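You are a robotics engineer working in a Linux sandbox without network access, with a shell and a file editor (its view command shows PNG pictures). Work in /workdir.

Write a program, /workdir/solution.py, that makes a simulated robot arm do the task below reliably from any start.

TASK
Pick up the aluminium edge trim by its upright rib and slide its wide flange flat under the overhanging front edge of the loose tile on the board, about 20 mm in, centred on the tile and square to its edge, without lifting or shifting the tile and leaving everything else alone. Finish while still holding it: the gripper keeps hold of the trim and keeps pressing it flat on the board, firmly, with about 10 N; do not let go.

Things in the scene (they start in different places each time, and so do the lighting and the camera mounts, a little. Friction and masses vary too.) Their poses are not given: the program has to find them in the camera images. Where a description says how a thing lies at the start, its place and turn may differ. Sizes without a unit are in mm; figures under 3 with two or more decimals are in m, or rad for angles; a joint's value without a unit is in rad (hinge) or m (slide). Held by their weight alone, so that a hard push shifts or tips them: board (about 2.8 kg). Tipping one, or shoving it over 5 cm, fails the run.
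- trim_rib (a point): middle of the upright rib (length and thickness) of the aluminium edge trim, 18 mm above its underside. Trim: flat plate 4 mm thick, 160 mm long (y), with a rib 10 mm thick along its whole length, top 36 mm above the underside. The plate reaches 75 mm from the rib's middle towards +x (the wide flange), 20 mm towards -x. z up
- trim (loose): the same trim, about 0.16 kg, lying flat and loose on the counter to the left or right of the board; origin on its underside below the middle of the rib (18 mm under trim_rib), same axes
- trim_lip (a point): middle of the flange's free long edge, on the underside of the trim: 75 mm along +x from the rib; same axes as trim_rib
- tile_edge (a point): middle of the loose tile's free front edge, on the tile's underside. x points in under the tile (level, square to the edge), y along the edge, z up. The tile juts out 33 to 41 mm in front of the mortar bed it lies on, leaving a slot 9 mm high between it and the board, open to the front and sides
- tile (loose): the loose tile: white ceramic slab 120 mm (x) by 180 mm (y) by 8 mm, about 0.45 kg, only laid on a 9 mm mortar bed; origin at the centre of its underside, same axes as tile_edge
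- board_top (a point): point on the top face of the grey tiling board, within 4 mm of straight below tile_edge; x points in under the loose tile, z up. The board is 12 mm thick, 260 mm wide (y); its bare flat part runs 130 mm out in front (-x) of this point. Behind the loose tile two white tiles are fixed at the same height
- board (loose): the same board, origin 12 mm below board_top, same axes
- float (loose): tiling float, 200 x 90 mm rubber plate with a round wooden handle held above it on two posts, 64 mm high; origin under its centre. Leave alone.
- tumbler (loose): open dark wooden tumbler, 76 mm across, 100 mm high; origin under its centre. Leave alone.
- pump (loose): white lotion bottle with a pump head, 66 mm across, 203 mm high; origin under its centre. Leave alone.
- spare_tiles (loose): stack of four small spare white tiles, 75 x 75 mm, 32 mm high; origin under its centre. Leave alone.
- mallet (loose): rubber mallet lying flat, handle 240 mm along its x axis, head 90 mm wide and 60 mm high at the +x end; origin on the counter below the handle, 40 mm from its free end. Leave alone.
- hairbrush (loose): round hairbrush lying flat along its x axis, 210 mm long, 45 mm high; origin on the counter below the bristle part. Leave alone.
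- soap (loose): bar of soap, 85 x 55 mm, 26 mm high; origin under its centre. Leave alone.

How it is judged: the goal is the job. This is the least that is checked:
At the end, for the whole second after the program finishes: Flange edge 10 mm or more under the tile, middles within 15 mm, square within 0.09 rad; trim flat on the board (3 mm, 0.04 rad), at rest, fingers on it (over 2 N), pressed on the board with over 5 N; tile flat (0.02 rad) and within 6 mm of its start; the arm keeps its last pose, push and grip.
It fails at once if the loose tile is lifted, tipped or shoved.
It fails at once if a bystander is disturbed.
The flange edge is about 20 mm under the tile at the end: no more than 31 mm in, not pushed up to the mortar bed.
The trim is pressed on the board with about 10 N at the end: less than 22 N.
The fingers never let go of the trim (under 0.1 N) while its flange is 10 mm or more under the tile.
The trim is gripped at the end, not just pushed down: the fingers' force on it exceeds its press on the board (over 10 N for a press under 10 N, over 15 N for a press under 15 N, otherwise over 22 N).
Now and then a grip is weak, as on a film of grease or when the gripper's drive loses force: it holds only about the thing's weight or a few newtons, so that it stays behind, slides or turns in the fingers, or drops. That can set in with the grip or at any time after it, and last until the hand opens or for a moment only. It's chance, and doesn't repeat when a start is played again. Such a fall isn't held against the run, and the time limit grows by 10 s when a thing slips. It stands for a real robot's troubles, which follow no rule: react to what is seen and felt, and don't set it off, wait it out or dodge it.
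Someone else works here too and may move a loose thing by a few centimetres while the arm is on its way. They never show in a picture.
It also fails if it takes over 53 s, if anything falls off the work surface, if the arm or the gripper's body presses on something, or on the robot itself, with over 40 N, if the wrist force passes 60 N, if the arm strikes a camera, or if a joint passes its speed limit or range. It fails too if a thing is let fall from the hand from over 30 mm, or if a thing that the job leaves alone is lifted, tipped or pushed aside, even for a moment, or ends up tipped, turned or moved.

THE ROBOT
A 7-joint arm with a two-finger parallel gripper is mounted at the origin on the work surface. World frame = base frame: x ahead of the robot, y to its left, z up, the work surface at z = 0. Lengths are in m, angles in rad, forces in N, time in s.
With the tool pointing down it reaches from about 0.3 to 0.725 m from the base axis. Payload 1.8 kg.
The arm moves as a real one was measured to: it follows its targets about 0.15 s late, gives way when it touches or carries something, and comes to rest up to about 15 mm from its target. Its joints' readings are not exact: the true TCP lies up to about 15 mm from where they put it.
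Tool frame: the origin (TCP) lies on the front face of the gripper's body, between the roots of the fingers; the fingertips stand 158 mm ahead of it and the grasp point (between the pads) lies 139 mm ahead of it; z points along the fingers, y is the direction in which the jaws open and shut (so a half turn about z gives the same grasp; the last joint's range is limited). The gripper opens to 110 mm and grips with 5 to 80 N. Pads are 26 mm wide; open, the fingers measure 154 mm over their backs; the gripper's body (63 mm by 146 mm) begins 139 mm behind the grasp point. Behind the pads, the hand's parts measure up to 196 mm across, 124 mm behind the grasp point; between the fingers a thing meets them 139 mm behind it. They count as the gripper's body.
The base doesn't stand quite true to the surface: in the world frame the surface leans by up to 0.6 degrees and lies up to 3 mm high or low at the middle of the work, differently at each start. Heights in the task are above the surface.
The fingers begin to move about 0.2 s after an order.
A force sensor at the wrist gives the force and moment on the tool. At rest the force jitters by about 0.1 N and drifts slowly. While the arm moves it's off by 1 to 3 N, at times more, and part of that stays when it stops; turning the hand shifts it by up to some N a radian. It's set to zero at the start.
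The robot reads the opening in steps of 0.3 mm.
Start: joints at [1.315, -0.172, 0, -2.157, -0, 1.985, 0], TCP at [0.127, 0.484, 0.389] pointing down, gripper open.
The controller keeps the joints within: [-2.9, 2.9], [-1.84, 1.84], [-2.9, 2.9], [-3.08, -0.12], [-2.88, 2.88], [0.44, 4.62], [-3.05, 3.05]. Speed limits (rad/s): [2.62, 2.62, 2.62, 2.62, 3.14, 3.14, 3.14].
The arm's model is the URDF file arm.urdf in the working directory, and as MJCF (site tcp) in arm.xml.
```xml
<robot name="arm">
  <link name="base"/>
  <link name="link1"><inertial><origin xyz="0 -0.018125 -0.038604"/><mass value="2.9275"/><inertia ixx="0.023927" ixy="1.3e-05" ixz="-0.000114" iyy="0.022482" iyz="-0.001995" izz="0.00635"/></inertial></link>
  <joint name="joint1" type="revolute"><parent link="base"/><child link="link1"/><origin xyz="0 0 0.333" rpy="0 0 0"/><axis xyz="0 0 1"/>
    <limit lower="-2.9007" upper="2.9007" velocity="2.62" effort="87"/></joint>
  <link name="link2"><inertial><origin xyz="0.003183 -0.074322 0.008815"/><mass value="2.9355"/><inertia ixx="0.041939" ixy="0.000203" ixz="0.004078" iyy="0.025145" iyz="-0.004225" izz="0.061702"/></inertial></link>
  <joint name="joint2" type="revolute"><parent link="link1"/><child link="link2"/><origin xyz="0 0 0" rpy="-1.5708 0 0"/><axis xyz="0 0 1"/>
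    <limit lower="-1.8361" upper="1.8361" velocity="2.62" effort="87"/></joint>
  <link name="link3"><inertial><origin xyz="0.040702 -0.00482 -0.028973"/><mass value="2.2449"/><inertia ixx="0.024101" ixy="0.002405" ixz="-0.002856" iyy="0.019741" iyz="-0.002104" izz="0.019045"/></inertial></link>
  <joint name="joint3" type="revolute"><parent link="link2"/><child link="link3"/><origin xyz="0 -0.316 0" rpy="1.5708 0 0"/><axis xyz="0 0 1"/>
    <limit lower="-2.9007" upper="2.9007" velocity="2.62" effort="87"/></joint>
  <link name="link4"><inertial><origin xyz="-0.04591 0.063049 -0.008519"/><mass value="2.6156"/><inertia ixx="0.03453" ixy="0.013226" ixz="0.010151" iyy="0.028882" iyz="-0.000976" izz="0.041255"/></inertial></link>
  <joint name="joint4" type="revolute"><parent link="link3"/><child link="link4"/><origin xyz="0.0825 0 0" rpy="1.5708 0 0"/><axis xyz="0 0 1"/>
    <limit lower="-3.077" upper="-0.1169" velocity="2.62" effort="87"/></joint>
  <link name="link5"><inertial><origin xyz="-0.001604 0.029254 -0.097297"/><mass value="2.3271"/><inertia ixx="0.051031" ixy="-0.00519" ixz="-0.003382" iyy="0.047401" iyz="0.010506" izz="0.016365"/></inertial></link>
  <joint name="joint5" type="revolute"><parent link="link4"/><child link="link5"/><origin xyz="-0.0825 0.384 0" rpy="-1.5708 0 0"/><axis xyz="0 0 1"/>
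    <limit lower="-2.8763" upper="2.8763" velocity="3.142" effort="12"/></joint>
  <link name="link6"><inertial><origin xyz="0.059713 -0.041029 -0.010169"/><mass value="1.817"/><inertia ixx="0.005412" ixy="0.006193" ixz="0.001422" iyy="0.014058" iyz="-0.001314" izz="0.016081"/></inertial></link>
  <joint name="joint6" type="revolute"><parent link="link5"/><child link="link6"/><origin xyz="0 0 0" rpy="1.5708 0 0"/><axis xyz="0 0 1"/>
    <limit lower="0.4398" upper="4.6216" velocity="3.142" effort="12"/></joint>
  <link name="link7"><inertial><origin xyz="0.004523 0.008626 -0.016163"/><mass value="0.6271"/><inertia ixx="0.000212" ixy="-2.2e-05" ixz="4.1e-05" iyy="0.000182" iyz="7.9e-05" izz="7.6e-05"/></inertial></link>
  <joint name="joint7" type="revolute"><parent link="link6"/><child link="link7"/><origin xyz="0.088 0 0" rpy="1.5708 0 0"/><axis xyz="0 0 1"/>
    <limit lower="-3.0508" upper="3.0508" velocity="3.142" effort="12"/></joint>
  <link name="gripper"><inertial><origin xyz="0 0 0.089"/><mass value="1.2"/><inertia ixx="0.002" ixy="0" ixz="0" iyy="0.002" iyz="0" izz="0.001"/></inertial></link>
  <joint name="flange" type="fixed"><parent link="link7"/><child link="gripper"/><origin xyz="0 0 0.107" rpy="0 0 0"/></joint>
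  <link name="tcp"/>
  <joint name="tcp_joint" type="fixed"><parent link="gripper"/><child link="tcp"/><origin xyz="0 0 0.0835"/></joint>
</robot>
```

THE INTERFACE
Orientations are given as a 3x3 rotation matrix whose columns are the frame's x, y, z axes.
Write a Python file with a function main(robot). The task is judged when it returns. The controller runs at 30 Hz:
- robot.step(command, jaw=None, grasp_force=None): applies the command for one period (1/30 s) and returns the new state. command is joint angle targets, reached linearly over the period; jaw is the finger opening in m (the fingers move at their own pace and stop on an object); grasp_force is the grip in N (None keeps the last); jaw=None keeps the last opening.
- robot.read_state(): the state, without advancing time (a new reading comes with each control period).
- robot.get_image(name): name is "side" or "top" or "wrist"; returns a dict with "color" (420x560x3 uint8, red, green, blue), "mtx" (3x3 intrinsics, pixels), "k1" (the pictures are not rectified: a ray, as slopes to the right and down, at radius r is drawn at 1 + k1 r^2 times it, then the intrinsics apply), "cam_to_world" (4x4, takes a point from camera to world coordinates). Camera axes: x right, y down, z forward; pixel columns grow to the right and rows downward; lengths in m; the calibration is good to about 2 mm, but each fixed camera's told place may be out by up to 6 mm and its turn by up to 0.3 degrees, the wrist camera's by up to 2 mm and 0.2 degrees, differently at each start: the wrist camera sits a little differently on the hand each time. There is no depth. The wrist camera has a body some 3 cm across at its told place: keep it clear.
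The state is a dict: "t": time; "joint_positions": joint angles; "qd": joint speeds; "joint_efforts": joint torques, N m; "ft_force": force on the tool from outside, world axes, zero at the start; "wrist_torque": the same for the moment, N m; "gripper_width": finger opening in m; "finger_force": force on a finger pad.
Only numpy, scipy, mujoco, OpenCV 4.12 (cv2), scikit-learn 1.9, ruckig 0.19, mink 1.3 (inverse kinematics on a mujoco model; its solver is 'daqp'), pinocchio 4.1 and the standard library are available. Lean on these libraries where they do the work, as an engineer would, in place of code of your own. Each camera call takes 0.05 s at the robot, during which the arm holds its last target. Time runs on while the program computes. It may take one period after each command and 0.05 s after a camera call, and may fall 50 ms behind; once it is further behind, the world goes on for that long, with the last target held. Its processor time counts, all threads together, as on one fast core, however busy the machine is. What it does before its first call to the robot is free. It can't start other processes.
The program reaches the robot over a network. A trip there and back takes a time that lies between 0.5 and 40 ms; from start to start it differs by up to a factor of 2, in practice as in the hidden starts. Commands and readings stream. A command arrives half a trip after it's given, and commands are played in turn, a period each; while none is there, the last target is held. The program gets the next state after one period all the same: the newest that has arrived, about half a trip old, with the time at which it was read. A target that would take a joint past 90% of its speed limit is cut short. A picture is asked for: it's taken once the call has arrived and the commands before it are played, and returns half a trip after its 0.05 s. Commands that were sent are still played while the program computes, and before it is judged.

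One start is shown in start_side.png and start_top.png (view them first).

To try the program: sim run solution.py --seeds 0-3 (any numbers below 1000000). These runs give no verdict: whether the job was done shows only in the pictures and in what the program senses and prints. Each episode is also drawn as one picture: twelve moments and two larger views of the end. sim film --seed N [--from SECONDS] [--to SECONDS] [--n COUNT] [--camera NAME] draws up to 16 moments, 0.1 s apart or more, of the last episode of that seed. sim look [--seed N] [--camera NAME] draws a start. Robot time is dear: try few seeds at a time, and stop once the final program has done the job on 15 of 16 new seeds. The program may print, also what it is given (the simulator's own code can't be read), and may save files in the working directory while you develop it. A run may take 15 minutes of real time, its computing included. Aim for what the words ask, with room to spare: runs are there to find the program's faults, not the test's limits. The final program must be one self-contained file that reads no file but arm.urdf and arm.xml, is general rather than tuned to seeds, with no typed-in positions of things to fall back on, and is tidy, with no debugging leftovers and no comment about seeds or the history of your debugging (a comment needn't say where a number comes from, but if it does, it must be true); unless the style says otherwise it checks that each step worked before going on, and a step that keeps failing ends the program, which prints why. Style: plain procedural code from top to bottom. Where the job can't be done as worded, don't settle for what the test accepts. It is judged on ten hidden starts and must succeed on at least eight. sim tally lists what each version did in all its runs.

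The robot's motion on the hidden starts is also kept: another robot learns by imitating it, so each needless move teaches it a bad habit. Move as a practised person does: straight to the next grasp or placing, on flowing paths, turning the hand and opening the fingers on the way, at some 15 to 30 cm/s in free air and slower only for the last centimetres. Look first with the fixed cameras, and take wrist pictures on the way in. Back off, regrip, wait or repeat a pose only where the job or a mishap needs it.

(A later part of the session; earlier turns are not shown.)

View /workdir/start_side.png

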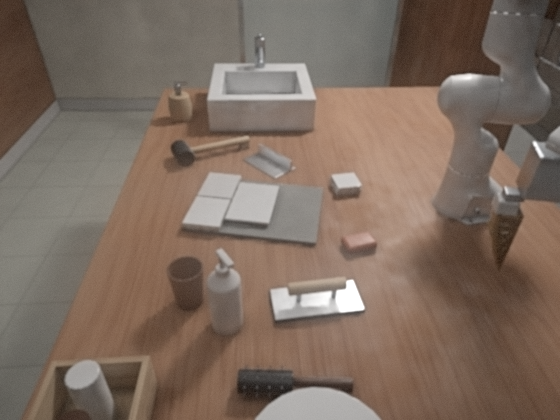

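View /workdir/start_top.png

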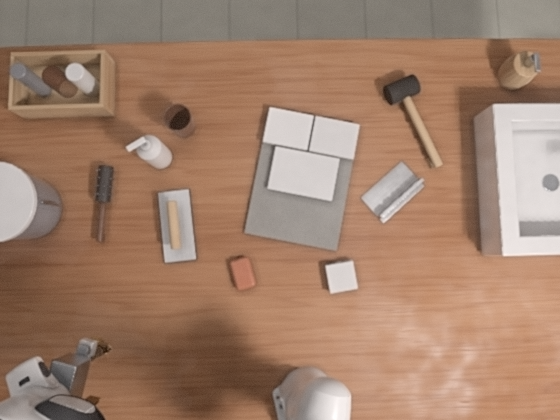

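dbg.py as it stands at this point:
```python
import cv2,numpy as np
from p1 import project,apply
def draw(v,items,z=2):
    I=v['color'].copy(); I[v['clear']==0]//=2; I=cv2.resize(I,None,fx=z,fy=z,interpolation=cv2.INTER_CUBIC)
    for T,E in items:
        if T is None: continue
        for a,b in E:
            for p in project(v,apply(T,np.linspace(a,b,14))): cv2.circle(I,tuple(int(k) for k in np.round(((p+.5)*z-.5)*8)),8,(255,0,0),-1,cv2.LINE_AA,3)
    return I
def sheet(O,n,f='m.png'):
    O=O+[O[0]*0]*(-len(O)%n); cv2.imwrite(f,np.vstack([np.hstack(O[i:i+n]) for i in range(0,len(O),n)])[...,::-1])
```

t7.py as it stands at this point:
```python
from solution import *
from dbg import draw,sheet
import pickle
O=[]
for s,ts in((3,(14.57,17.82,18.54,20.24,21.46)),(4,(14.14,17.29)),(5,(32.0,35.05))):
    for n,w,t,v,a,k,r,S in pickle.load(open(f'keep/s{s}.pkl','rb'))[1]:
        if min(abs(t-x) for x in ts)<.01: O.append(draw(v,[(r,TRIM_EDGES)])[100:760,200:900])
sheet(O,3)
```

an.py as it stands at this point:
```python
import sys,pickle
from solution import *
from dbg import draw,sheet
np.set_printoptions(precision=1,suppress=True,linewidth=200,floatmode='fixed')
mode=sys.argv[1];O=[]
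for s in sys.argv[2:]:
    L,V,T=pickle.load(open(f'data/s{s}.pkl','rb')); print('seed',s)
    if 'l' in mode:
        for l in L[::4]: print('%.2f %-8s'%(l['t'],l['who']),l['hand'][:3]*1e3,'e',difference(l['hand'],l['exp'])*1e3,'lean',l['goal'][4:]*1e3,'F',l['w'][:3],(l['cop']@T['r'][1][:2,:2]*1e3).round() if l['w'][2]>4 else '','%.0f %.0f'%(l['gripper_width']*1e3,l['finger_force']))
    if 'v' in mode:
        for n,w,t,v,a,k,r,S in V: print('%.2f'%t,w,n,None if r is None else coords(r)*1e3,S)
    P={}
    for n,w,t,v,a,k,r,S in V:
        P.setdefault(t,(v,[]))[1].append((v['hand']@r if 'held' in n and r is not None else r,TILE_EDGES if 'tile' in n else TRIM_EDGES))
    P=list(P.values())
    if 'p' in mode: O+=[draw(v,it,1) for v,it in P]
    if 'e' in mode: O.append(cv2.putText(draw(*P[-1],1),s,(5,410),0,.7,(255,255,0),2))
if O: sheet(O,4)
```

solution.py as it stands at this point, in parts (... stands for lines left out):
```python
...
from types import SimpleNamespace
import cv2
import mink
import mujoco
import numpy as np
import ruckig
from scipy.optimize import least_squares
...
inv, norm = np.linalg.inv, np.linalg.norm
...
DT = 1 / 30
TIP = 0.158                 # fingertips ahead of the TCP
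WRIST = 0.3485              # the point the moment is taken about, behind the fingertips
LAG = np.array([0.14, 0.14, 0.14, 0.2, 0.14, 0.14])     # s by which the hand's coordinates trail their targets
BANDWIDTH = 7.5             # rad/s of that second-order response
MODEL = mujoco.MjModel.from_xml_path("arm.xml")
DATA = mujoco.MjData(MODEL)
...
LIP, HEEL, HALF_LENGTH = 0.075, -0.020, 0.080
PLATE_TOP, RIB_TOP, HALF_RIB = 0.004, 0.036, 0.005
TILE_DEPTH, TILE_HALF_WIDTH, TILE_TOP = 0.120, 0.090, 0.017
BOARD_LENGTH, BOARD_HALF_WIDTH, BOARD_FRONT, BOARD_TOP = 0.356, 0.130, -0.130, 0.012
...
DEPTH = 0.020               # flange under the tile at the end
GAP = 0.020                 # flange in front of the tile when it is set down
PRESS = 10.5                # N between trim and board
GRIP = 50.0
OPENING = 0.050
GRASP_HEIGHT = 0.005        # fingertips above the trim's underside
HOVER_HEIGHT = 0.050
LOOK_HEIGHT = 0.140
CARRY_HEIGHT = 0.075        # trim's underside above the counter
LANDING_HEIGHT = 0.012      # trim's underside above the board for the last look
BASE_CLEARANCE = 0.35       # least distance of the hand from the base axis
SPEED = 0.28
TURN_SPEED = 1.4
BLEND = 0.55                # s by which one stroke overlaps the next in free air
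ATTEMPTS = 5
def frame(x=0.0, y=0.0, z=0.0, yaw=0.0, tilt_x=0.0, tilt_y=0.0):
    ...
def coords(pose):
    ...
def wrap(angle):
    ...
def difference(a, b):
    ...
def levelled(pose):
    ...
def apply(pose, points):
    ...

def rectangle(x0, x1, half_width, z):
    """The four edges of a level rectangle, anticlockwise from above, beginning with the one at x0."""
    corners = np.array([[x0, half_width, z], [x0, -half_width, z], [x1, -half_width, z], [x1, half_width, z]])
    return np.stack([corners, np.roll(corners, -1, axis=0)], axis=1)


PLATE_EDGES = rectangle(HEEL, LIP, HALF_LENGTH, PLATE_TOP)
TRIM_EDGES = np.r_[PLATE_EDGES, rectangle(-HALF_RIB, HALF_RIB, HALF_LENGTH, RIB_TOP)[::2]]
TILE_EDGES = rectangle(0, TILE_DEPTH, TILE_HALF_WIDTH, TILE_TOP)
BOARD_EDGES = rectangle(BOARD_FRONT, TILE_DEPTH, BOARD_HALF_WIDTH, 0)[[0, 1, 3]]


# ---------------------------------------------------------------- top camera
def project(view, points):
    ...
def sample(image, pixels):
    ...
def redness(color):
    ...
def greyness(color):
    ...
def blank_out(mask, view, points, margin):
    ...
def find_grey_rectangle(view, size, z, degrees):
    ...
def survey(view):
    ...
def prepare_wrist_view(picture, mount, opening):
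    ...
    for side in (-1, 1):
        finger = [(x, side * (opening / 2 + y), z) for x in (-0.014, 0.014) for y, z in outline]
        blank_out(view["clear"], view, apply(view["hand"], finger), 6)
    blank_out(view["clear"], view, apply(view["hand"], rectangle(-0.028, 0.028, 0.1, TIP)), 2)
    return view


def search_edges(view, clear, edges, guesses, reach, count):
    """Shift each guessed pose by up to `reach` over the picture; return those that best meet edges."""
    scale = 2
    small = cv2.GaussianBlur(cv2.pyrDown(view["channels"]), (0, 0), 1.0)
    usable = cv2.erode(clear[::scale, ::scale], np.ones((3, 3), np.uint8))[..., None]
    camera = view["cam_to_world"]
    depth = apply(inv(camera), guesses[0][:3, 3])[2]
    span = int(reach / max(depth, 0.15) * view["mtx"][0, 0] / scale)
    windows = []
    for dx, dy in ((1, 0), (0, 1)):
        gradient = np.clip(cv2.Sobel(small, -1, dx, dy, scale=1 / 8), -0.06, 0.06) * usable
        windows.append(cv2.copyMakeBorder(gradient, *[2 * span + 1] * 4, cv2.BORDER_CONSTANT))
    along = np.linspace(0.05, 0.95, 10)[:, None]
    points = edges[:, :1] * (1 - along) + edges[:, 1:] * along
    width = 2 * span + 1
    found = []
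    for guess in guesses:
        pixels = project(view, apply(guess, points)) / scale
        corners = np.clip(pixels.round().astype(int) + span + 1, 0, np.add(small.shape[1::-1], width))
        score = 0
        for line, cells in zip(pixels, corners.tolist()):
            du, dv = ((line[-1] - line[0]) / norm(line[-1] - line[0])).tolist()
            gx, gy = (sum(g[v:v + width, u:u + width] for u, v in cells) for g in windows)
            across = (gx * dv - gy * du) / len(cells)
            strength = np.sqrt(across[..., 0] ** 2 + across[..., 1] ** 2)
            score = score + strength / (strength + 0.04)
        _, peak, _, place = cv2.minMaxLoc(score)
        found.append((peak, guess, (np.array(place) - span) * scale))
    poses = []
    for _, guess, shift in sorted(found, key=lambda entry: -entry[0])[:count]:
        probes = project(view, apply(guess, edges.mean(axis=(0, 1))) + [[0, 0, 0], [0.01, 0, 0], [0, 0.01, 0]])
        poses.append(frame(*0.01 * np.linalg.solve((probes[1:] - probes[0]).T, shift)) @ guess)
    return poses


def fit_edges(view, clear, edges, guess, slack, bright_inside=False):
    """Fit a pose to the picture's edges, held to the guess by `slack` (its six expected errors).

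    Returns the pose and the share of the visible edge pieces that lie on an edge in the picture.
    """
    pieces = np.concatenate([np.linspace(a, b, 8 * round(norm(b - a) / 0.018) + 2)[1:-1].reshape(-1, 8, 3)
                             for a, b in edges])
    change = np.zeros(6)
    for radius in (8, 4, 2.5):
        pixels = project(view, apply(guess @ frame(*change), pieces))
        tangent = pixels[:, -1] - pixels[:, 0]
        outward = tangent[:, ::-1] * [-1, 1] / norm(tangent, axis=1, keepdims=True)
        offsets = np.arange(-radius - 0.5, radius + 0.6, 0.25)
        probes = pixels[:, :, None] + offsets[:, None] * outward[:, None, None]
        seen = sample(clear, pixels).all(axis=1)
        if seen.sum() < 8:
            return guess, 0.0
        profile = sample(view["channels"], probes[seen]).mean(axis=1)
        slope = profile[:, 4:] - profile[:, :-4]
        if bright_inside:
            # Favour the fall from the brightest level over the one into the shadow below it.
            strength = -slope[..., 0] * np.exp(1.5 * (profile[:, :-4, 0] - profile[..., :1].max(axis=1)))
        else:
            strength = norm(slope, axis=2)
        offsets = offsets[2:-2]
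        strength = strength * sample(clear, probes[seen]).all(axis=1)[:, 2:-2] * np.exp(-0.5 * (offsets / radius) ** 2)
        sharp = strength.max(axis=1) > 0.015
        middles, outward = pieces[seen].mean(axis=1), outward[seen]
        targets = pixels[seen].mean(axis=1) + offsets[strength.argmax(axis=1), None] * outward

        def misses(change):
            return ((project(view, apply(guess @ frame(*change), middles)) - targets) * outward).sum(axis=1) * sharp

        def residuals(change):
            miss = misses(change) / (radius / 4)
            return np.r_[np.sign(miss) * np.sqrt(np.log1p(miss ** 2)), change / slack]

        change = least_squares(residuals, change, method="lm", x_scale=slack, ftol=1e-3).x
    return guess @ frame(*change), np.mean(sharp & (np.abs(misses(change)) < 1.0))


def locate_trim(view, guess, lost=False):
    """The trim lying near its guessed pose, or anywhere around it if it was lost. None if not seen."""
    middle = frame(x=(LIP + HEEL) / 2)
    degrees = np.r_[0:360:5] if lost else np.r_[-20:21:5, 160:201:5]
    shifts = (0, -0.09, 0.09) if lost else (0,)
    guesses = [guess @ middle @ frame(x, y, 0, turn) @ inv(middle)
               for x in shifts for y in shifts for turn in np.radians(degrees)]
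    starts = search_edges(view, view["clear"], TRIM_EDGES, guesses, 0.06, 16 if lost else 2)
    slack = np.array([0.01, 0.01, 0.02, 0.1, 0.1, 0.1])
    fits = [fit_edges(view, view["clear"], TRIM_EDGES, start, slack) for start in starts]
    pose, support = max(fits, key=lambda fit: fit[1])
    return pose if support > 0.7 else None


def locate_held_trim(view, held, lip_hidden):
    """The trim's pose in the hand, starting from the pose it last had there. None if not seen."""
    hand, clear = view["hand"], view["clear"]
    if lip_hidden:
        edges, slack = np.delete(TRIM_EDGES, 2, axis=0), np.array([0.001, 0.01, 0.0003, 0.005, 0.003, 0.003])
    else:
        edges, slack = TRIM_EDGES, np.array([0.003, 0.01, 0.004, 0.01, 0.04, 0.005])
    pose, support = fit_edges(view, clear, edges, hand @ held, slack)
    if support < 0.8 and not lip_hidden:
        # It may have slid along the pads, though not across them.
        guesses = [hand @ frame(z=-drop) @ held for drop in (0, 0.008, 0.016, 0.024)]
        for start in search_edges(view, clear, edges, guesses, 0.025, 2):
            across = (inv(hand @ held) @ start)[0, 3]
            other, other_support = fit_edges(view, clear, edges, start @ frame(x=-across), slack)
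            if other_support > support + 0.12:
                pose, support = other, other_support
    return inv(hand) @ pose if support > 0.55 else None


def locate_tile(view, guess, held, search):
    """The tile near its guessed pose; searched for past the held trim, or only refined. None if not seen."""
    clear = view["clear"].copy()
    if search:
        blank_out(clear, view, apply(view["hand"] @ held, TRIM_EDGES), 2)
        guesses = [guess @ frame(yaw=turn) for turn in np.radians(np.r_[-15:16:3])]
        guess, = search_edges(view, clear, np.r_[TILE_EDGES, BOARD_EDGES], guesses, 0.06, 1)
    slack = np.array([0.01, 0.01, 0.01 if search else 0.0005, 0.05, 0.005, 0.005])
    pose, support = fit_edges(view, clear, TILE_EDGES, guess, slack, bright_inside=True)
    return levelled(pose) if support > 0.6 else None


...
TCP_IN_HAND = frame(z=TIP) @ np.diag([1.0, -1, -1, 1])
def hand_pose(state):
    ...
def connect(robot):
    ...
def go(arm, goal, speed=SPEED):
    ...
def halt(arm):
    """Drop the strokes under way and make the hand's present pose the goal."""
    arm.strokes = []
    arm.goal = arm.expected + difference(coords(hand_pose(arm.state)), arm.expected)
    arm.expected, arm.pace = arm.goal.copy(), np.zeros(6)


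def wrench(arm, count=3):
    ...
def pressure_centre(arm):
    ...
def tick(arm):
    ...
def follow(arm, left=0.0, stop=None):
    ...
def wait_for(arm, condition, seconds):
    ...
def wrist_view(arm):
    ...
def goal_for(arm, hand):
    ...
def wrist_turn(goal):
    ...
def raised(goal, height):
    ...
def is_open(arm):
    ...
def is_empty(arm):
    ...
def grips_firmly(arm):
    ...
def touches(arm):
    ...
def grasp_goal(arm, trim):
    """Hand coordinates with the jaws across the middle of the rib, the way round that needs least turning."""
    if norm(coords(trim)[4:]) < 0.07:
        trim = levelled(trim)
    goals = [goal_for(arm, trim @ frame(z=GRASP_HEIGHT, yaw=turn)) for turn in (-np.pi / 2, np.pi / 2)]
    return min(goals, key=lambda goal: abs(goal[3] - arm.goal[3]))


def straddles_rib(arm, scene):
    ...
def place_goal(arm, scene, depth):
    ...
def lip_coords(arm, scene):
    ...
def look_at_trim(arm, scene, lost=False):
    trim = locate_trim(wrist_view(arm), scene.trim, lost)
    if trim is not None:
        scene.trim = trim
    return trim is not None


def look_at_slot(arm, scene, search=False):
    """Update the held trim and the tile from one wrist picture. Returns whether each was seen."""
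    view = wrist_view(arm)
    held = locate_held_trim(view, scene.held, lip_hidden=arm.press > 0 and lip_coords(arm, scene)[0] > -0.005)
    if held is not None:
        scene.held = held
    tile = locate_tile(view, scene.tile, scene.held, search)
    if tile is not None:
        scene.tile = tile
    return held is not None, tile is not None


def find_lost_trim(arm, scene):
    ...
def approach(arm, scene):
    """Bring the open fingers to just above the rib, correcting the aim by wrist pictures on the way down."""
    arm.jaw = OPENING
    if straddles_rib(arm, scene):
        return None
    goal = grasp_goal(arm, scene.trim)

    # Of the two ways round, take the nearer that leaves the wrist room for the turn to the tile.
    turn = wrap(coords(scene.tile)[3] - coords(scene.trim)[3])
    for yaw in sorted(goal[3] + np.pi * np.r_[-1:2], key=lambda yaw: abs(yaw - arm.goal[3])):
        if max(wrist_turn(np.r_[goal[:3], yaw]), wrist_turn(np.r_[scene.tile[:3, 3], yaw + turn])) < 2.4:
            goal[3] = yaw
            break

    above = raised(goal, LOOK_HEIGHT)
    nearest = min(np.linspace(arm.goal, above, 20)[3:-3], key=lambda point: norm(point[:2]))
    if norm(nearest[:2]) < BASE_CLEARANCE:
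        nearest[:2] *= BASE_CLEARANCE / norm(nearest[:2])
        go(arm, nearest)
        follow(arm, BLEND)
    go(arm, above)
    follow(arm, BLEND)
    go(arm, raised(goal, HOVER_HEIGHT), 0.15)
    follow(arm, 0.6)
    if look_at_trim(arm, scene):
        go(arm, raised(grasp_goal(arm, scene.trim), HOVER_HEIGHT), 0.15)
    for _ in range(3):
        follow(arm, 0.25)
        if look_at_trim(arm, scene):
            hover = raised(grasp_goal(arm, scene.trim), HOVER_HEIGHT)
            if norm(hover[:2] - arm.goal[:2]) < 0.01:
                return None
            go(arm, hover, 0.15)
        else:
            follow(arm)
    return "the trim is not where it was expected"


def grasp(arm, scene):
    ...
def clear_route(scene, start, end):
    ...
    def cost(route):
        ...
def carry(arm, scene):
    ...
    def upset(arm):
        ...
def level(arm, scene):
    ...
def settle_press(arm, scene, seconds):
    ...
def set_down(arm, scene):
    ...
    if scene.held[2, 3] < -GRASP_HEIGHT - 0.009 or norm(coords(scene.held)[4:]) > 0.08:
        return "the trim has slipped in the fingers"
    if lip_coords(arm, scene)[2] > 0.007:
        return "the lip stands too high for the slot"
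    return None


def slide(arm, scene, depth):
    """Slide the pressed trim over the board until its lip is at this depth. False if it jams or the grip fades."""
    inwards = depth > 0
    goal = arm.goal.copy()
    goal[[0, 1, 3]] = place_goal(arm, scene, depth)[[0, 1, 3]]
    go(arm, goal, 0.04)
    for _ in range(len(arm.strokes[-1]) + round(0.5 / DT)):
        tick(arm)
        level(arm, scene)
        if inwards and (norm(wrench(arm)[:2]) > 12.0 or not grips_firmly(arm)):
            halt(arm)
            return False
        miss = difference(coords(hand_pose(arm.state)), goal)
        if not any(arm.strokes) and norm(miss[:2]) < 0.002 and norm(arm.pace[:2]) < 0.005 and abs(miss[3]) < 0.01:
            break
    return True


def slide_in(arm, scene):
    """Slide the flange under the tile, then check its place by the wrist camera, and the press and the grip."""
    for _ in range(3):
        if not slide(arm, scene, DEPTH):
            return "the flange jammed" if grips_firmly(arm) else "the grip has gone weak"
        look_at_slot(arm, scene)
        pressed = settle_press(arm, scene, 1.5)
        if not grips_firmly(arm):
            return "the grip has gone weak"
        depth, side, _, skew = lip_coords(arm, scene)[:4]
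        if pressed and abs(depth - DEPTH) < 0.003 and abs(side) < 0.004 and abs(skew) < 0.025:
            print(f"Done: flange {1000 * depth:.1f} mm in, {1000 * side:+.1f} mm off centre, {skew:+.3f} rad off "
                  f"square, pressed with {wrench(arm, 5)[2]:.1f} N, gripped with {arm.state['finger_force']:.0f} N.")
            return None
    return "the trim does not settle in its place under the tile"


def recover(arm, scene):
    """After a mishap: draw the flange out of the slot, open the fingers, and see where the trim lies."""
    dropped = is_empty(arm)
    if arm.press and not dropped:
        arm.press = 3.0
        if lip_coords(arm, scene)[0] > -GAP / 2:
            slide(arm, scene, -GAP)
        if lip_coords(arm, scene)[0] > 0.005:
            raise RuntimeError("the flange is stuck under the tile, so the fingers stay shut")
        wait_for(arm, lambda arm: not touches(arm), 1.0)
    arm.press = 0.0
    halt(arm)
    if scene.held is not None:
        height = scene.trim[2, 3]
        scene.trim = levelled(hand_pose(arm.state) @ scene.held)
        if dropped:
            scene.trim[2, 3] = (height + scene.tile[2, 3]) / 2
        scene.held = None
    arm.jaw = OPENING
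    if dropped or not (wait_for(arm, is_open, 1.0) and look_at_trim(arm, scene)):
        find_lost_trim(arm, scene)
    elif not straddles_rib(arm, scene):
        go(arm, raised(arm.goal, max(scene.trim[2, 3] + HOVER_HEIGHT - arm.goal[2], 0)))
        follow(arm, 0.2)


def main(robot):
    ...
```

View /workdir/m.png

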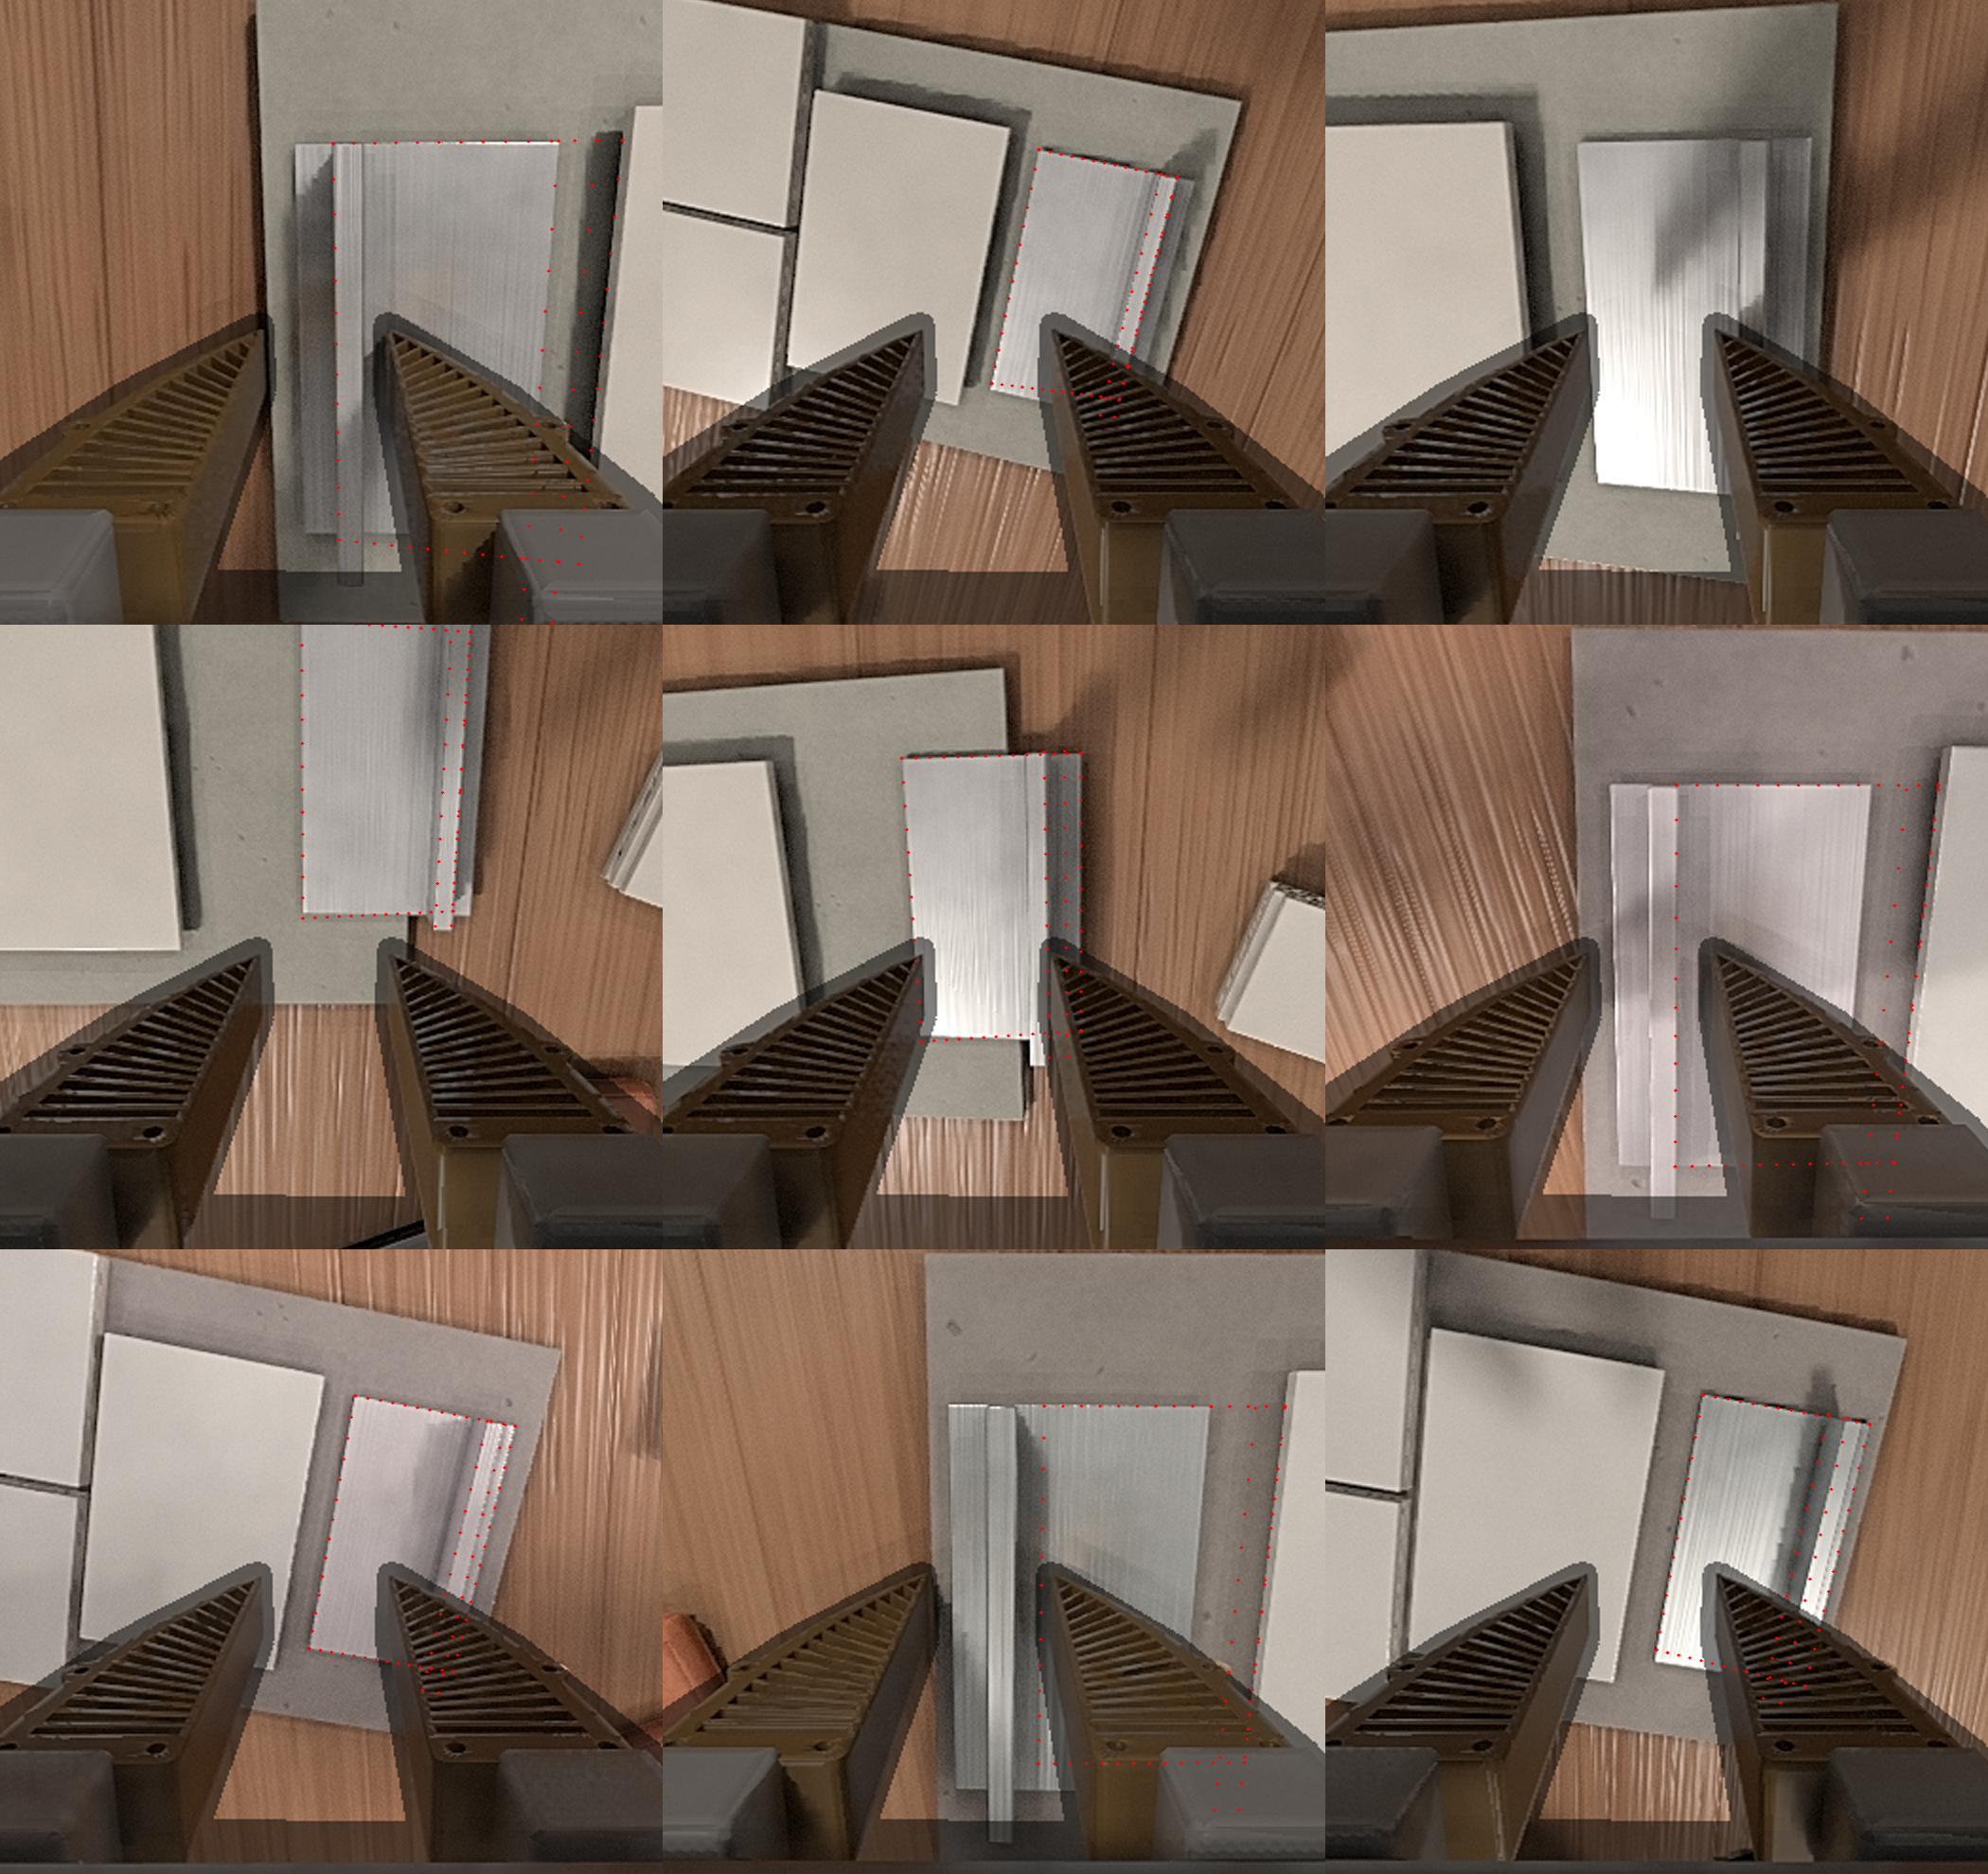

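```bash
cd /workdir; sed -i 's|O.append(draw(v,\[(r,TRIM_EDGES)\])\[100:760,200:900\])|O.append(cv2.cvtColor(np.clip((cv2.GaussianBlur(redness(v["color"]),(0,0),1.0)+.03)*1800,0,255).astype(np.uint8),cv2.COLOR_GRAY2RGB))|' t7.py; python t7.py
```

View /workdir/m.png

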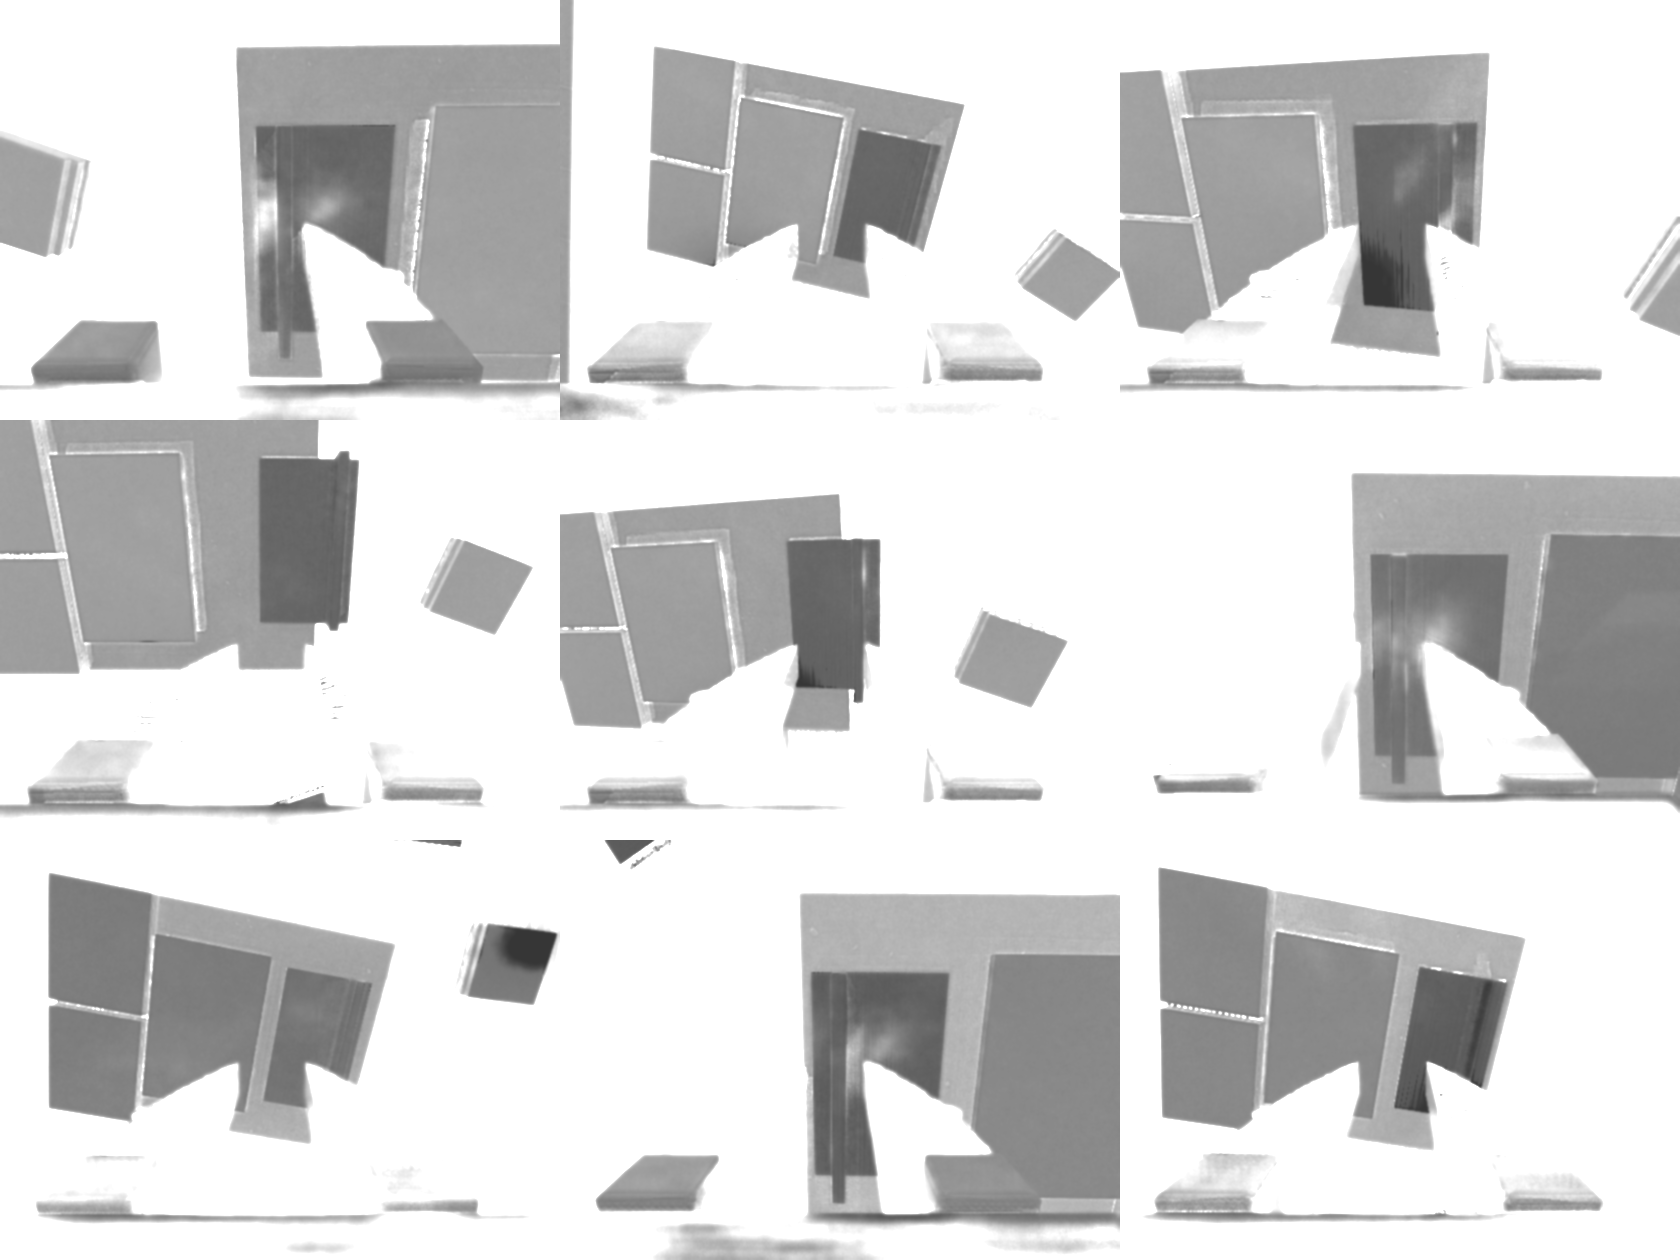

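```bash
cd /workdir; cat > ed.py <<'E'
s=open('solution.py').read()
def R(a,b):
    global s
    assert s.count(a)==1,a; s=s.replace(a,b); open('solution.py','w').write(s)
def B(a,b,new):
    global s
    i=s.index(a);j=s.index(b,i); s=s[:i]+new+s[j:]; open('solution.py','w').write(s)
E
python - <<'E'
from ed import R,B
B('PLATE_EDGES =','\n\n# ------','''# Each edge has a look: which way the picture changes across it.
ANY, BRIGHTER_INSIDE, BLUER_INSIDE = range(3)
TRIM_EDGES = np.r_[rectangle(HEEL, LIP, HALF_LENGTH, PLATE_TOP),
                   rectangle(-HALF_RIB, HALF_RIB, HALF_LENGTH, RIB_TOP)[::2]]
TRIM_LOOKS = [BLUER_INSIDE] * 4 + [ANY] * 2
TILE_EDGES = rectangle(0, TILE_DEPTH, TILE_HALF_WIDTH, TILE_TOP)
TILE_LOOKS = [BRIGHTER_INSIDE] * 4
BOARD_EDGES = rectangle(BOARD_FRONT, TILE_DEPTH, BOARD_HALF_WIDTH, 0)[[0, 1, 3]]
BOARD_LOOKS = [BLUER_INSIDE] * 3
''')
R('def search_edges(view, clear, edges, guesses','def search_edges(view, clear, edges, looks, guesses')
R('for line, cells in zip(pixels, corners.tolist()):','for line, cells, look in zip(pixels, corners.tolist(), looks):')
B('            across = (gx','        _, peak','''            inward = (gx * dv - gy * du) / len(cells)
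            strength = edge_strength(inward[..., 0], -4 * inward[..., 1], look)
            score = score + strength / (np.abs(strength) + 0.02)
''')
R('def search_edges','''def edge_strength(brighter, bluer, look):
    """How strongly an edge of this look shows, given how much brighter and bluer its inside is."""
    return (np.abs(brighter), brighter, bluer)[look]


def search_edges''')
R('edges, guess, slack, bright_inside=False):','edges, looks, guess, slack):')
B('    pieces = np.concatenate','    change = np.zeros(6)','''    counts = [round(norm(b - a) / 0.018) for a, b in edges]
    pieces = np.concatenate([np.linspace(a, b, 8 * count + 2)[1:-1] for (a, b), count in zip(edges, counts)])
    pieces, looks = pieces.reshape(-1, 8, 3), np.repeat(looks, counts)
''')
B('        slope = profile[:, 4:]','        offsets = offsets[2:-2]','''        inward = profile[:, :-4] - profile[:, 4:]
        contrast = norm(inward, axis=2)
        # On the tile, favour the fall from its lit top over the one into the shadow below it.
        lit = np.exp(1.5 * (profile[:, :-4, 0] - profile[..., :1].max(axis=1)))
        bluer = np.clip(-inward[..., 1] / 0.012, 0, 1)
        strength = np.choose(looks[seen, None], [contrast, inward[..., 0] * lit, contrast * bluer])
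''')
R('''            strength = edge_strength(inward[..., 0], -4 * inward[..., 1], look)
''','''            strength = (np.abs(inward[..., 0]), inward[..., 0], -4 * inward[..., 1])[look]
''')
B('def edge_strength','def search_edges','')
B('def locate_trim','def locate_held','''def locate_trim(view, guess, lost):
    """The trim lying near its guessed pose, or anywhere around it if it was lost. None if not seen."""
    middle = frame(x=(LIP + HEEL) / 2)
    degrees = np.r_[0:360:5] if lost else np.r_[-24:25:4]
    shifts = (0, -0.09, 0.09) if lost else (0,)
    guesses = [guess @ middle @ frame(x, y, 0, turn) @ inv(middle)
               for x in shifts for y in shifts for turn in np.radians(degrees)]
    model = (view, view["clear"], TRIM_EDGES, TRIM_LOOKS)
    starts = search_edges(*model, guesses, 0.06, 10 if lost else 2)
    fits = [fit_edges(*model, start, np.array([0.01, 0.01, 0.008, 0.1, 0.015, 0.015])) for start in starts]
    pose, support = max(fits, key=lambda fit: fit[1])
    if lost:
        # It may lean on something; believe that only if it fits clearly better than lying flat.
        fits = [fit_edges(*model, start @ middle @ frame(tilt_y=lean) @ inv(middle), np.repeat([0.01, 0.06], 3))
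                for start in starts[:5] for lean in (-0.25, -0.12, 0, 0.12, 0.25)]
        leaning, leaning_support = max(fits, key=lambda fit: fit[1])
        if leaning_support > support + 0.1:
            pose, support = leaning, leaning_support
    if support < 0.7:
        return None
    return levelled(pose) if norm(coords(pose)[4:]) < 0.06 else pose


''')
R('''    pose, support = fit_edges(view, clear, edges, hand @ held, slack)''','''    looks = [ANY] * len(edges)
    pose, support = fit_edges(view, clear, edges, looks, hand @ held, slack)''')
R('search_edges(view, clear, edges, guesses, 0.025, 2)','search_edges(view, clear, edges, TRIM_LOOKS, guesses, 0.025, 2)')
R('fit_edges(view, clear, edges, start @','fit_edges(view, clear, edges, looks, start @')
R('BOARD_EDGES], guesses','BOARD_EDGES], TILE_LOOKS + BOARD_LOOKS, guesses')
R('TILE_EDGES, guess, slack, bright_inside=True)','TILE_EDGES, TILE_LOOKS, guess, slack)')
R('''    if norm(coords(trim)[4:]) < 0.07:
        trim = levelled(trim)
''','')
R('''    above = raised(goal, LOOK_HEIGHT)
''','''    above = raised(goal, np.clip(arm.goal[2] - goal[2], HOVER_HEIGHT, LOOK_HEIGHT))
''')
B('def slide(','def slide_in','''def slide(arm, scene, depth):
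    """Slide the pressed trim over the board until its lip is at this depth. False if it jams or the grip fades.

    The arm sticks and slips, so the measured depth sets the speed and ends the slide.
    """
    inward = scene.tile[:2, 0]
    change = (place_goal(arm, scene, depth) - arm.goal) * [1, 1, 0, 1, 0, 0]
    change[:2] -= inward * (inward @ change[:2])
    go(arm, arm.goal + change, 0.04)
    for elapsed in np.arange(DT, 4.0, DT):
        remaining = depth - lip_coords(arm, scene)[0]
        if abs(remaining) < 0.0015 and not any(arm.strokes):
            return True
        limit = min(0.2 * elapsed, 0.04)
        arm.goal[:2] += inward * np.clip(2.0 * remaining, -limit, limit) * DT
        tick(arm)
        level(arm, scene)
        if norm(wrench(arm)[:2]) > 12.0 or (depth > 0 and not grips_firmly(arm)):
            break
    halt(arm)
    return False


''')
R('abs(depth - DEPTH) < 0.003 and abs(side) < 0.004 and abs(skew) < 0.025','abs(depth - DEPTH) < 0.004 and abs(side) < 0.005 and abs(skew) < 0.03')
R('''    arm.goal = arm.expected + difference(coords(hand_pose(arm.state)), arm.expected)
''','''    change = difference(coords(hand_pose(arm.state)), arm.expected)
    if arm.press:
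        arm.offset[2] -= change[2]
    arm.goal = arm.expected + change
''')
R('''    arm.press = 0.0
    halt(arm)
''','''    halt(arm)
    arm.press = 0.0
''')
E
cat > t8.py <<'E'
from solution import *
from dbg import draw,sheet
import pickle,time
np.set_printoptions(precision=1,suppress=True,linewidth=200,floatmode='fixed')
C=lambda r:None if r is None else coords(r)*1e3
for s in range(9):
    V=pickle.load(open(f'data/s{s}.pkl','rb'))[1]; g=None
    for n,w,t,v,a,k,r,S in V:
        br=np.log(cv2.cvtColor(v["color"], cv2.COLOR_RGB2GRAY) + np.float32(30));v['channels']=cv2.GaussianBlur(cv2.merge([br, 2 * redness(v["color"])]), (0, 0), 0.7)
        if n=='locate_held_trim': g=levelled(v['hand']@r)
        if n=='locate_tile':
            r2=locate_tile(v,*a,**k)
            if r2 is None or abs(C(r2)-C(r))[:3].max()>2: print('TILE',s,t,C(r),C(r2))
        if n=='locate_trim':
            if g is None: g=a[0]
            t0=time.time();r2=locate_trim(v,g,False);t1=time.time()
            r3=locate_trim(v,levelled(g)@frame(.03,.03,-.005,1.),True) if v['hand'][2,3]>.09 else None
            fl=locate_trim(v,g@frame(.055,0,0,np.pi),False)
            print(s,'%.2f z%.0f'%(t,v['hand'][2,3]*1e3),C(r2),'lost',C(r3),'flip accepted' if fl is not None else '','%.3f'%(t1-t0))
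            g=r2 if r2 is not None else r3 if r3 is not None else g
E
python t8.py
```

```text
0 3.40 z139 [ 430.0 -257.9    6.9 2933.3   -0.0    0.0] lost [ 430.0 -258.0    6.7 2933.3   -0.0    0.0]  0.022
0 3.75 z90 [ 430.7 -257.3    7.3 2933.6   -0.0    0.0] lost None flip accepted 0.023
1 1.60 z139 [ 415.2  397.6    6.2 2938.5   -0.0    0.0] lost [ 415.2  397.6    5.9 2938.3   -0.0    0.0]  0.019
1 1.95 z90 [ 414.7  397.9    6.0 2937.2   -0.0    0.0] lost None flip accepted 0.025
TILE 1 6.3917 [545.0 -62.2  21.7 272.7  -0.0   0.0] [547.5 -60.1  17.5 274.3  -0.0   0.0]
TILE 1 7.1083 [544.8 -60.3  16.6 262.8  -0.0   0.0] [547.8 -59.7  15.2 274.7  -0.0   0.0]
2 3.80 z138 [  418.3  -380.3     3.9 -1882.5    -0.0     0.0] lost [  418.3  -380.3     4.0 -1882.7    -0.0     0.0]  0.020
2 4.19 z86 [  418.8  -379.4     2.1 -1880.9    -0.0     0.0] lost None  0.021
3 3.50 z141 [ 396.4 -269.8    1.4 -694.4   -0.0    0.0] lost [ 396.4 -269.9    1.1 -691.2   -0.0    0.0] flip accepted 0.023
3 3.92 z85 [ 397.2 -269.0    1.4 -690.9   -0.0    0.0] lost None flip accepted 0.024
3 14.57 z18 [542.6 -89.0  14.8  51.0  -0.0   0.0] lost None flip accepted 0.025
3 17.82 z171 [543.4 -90.4  14.1  43.5  -0.0   0.0] lost [543.5 -90.5  14.3  44.1  -0.0   0.0]  0.019
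3 18.54 z49 [536.4 -87.5  15.0  55.9  -0.0   0.0] lost None  0.021
3 18.82 z36 None lost None flip accepted 0.029
3 18.82 z34 None lost None  0.028
3 18.82 z33 None lost None  0.026
3 20.24 z127 [493.5 -97.4  16.3  26.3  -0.0   0.0] lost [493.2 -97.2  15.8  21.9  -0.0   0.0]  0.021
3 21.46 z119 [492.5 -95.8  15.3  30.9  -0.0   0.0] lost [492.6 -95.8  15.7  28.4  -0.0   0.0]  0.019
3 21.88 z83 [492.3 -93.4  16.5  27.1  -0.0   0.0] lost None  0.021
3 24.29 z11 [501.8 -92.8  17.9  38.3  -0.0   0.0] lost None flip accepted 0.024
3 25.57 z120 [502.5 -96.2  16.1  33.9  -0.0   0.0] lost [502.6 -96.1  15.7  35.9  -0.0   0.0]  0.024
3 26.12 z64 [503.1 -94.9  15.6  35.6  -0.0   0.0] lost None flip accepted 0.021
3 28.55 z10 [505.3 -93.1  17.9  32.0  -0.0   0.0] lost None flip accepted 0.024
3 30.03 z146 [507.4 -98.2  17.2  22.9  -0.0   0.0] lost [507.5 -98.3  17.0  23.4  -0.0   0.0]  0.019
3 31.14 z143 [506.5 -97.6  16.6  27.4  -0.0   0.0] lost [506.6 -97.6  16.4  25.5  -0.0   0.0]  0.019
3 31.56 z101 [506.4 -95.3  16.7  28.2  -0.0   0.0] lost [506.5 -95.3  16.6  28.5  -0.0   0.0] flip accepted 0.020
3 34.01 z11 [518.5 -94.0  17.5  38.0  -0.0   0.0] lost None flip accepted 0.025
4 2.32 z142 [  577.2   258.7     8.0 -2353.0    -0.0     0.0] lost [  577.3   258.7     7.8 -2352.7    -0.0     0.0]  0.020
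4 2.73 z86 [  576.7   259.5     7.6 -2353.1    -0.0     0.0] lost None flip accepted 0.020
4 14.14 z23 [ 529.7  -20.9   18.4 -239.3   -0.0    0.0] lost None flip accepted 0.025
4 17.29 z154 [ 530.5  -24.4   17.7 -248.9   -0.0    0.0] lost [ 530.4  -24.3   17.2 -248.9   -0.0    0.0]  0.021
4 18.02 z61 [ 530.6  -22.1   18.2 -239.5   -0.0    0.0] lost None  0.020
5 3.72 z140 [  561.6  -295.2     2.1 -2123.1    -0.0     0.0] lost [  561.6  -295.2     2.0 -2122.4    -0.0     0.0] flip accepted 0.018
5 4.14 z85 [  561.4  -294.6     1.5 -2122.7    -0.0     0.0] lost None flip accepted 0.020
5 15.52 z20 [ 520.7  143.5   15.3 -130.2   -0.0    0.0] lost None flip accepted 0.026
5 23.91 z20 [ 520.7  144.1   15.0 -128.8   -0.0    0.0] lost None flip accepted 0.025
5 32.00 z20 [ 519.8  144.3   15.2 -129.2   -0.0    0.0] lost None flip accepted 0.025
5 35.05 z133 [ 520.2  138.7   14.7 -135.4   -0.0    0.0] lost [ 520.2  138.7   14.6 -134.6   -0.0    0.0] flip accepted 0.022
5 35.84 z52 [ 519.5  140.3   14.7 -129.9   -0.0    0.0] lost None  0.023
6 3.13 z142 [ 461.5 -169.6    9.9  -64.0   -0.0    0.0] lost [ 461.5 -169.7    9.5  -63.3   -0.0    0.0] flip accepted 0.019
6 3.55 z88 [ 462.1 -168.7    9.6  -63.8   -0.0    0.0] lost None flip accepted 0.021
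7 2.17 z142 [  533.7   363.2    10.4 -2610.7    -0.0     0.0] lost [  533.7   363.1    10.1 -2610.2    -0.0     0.0]  0.019
7 2.59 z87 [  533.1   363.9    10.6 -2608.4    -0.0     0.0] lost None flip accepted 0.019
8 3.87 z140 [ 419.9 -387.4    7.0  916.8   -0.0    0.0] lost [ 419.9 -387.4    6.9  916.9   -0.0    0.0]  0.019
8 4.29 z88 [ 420.5 -385.9    6.5  917.0   -0.0    0.0] lost None flip accepted 0.019
```

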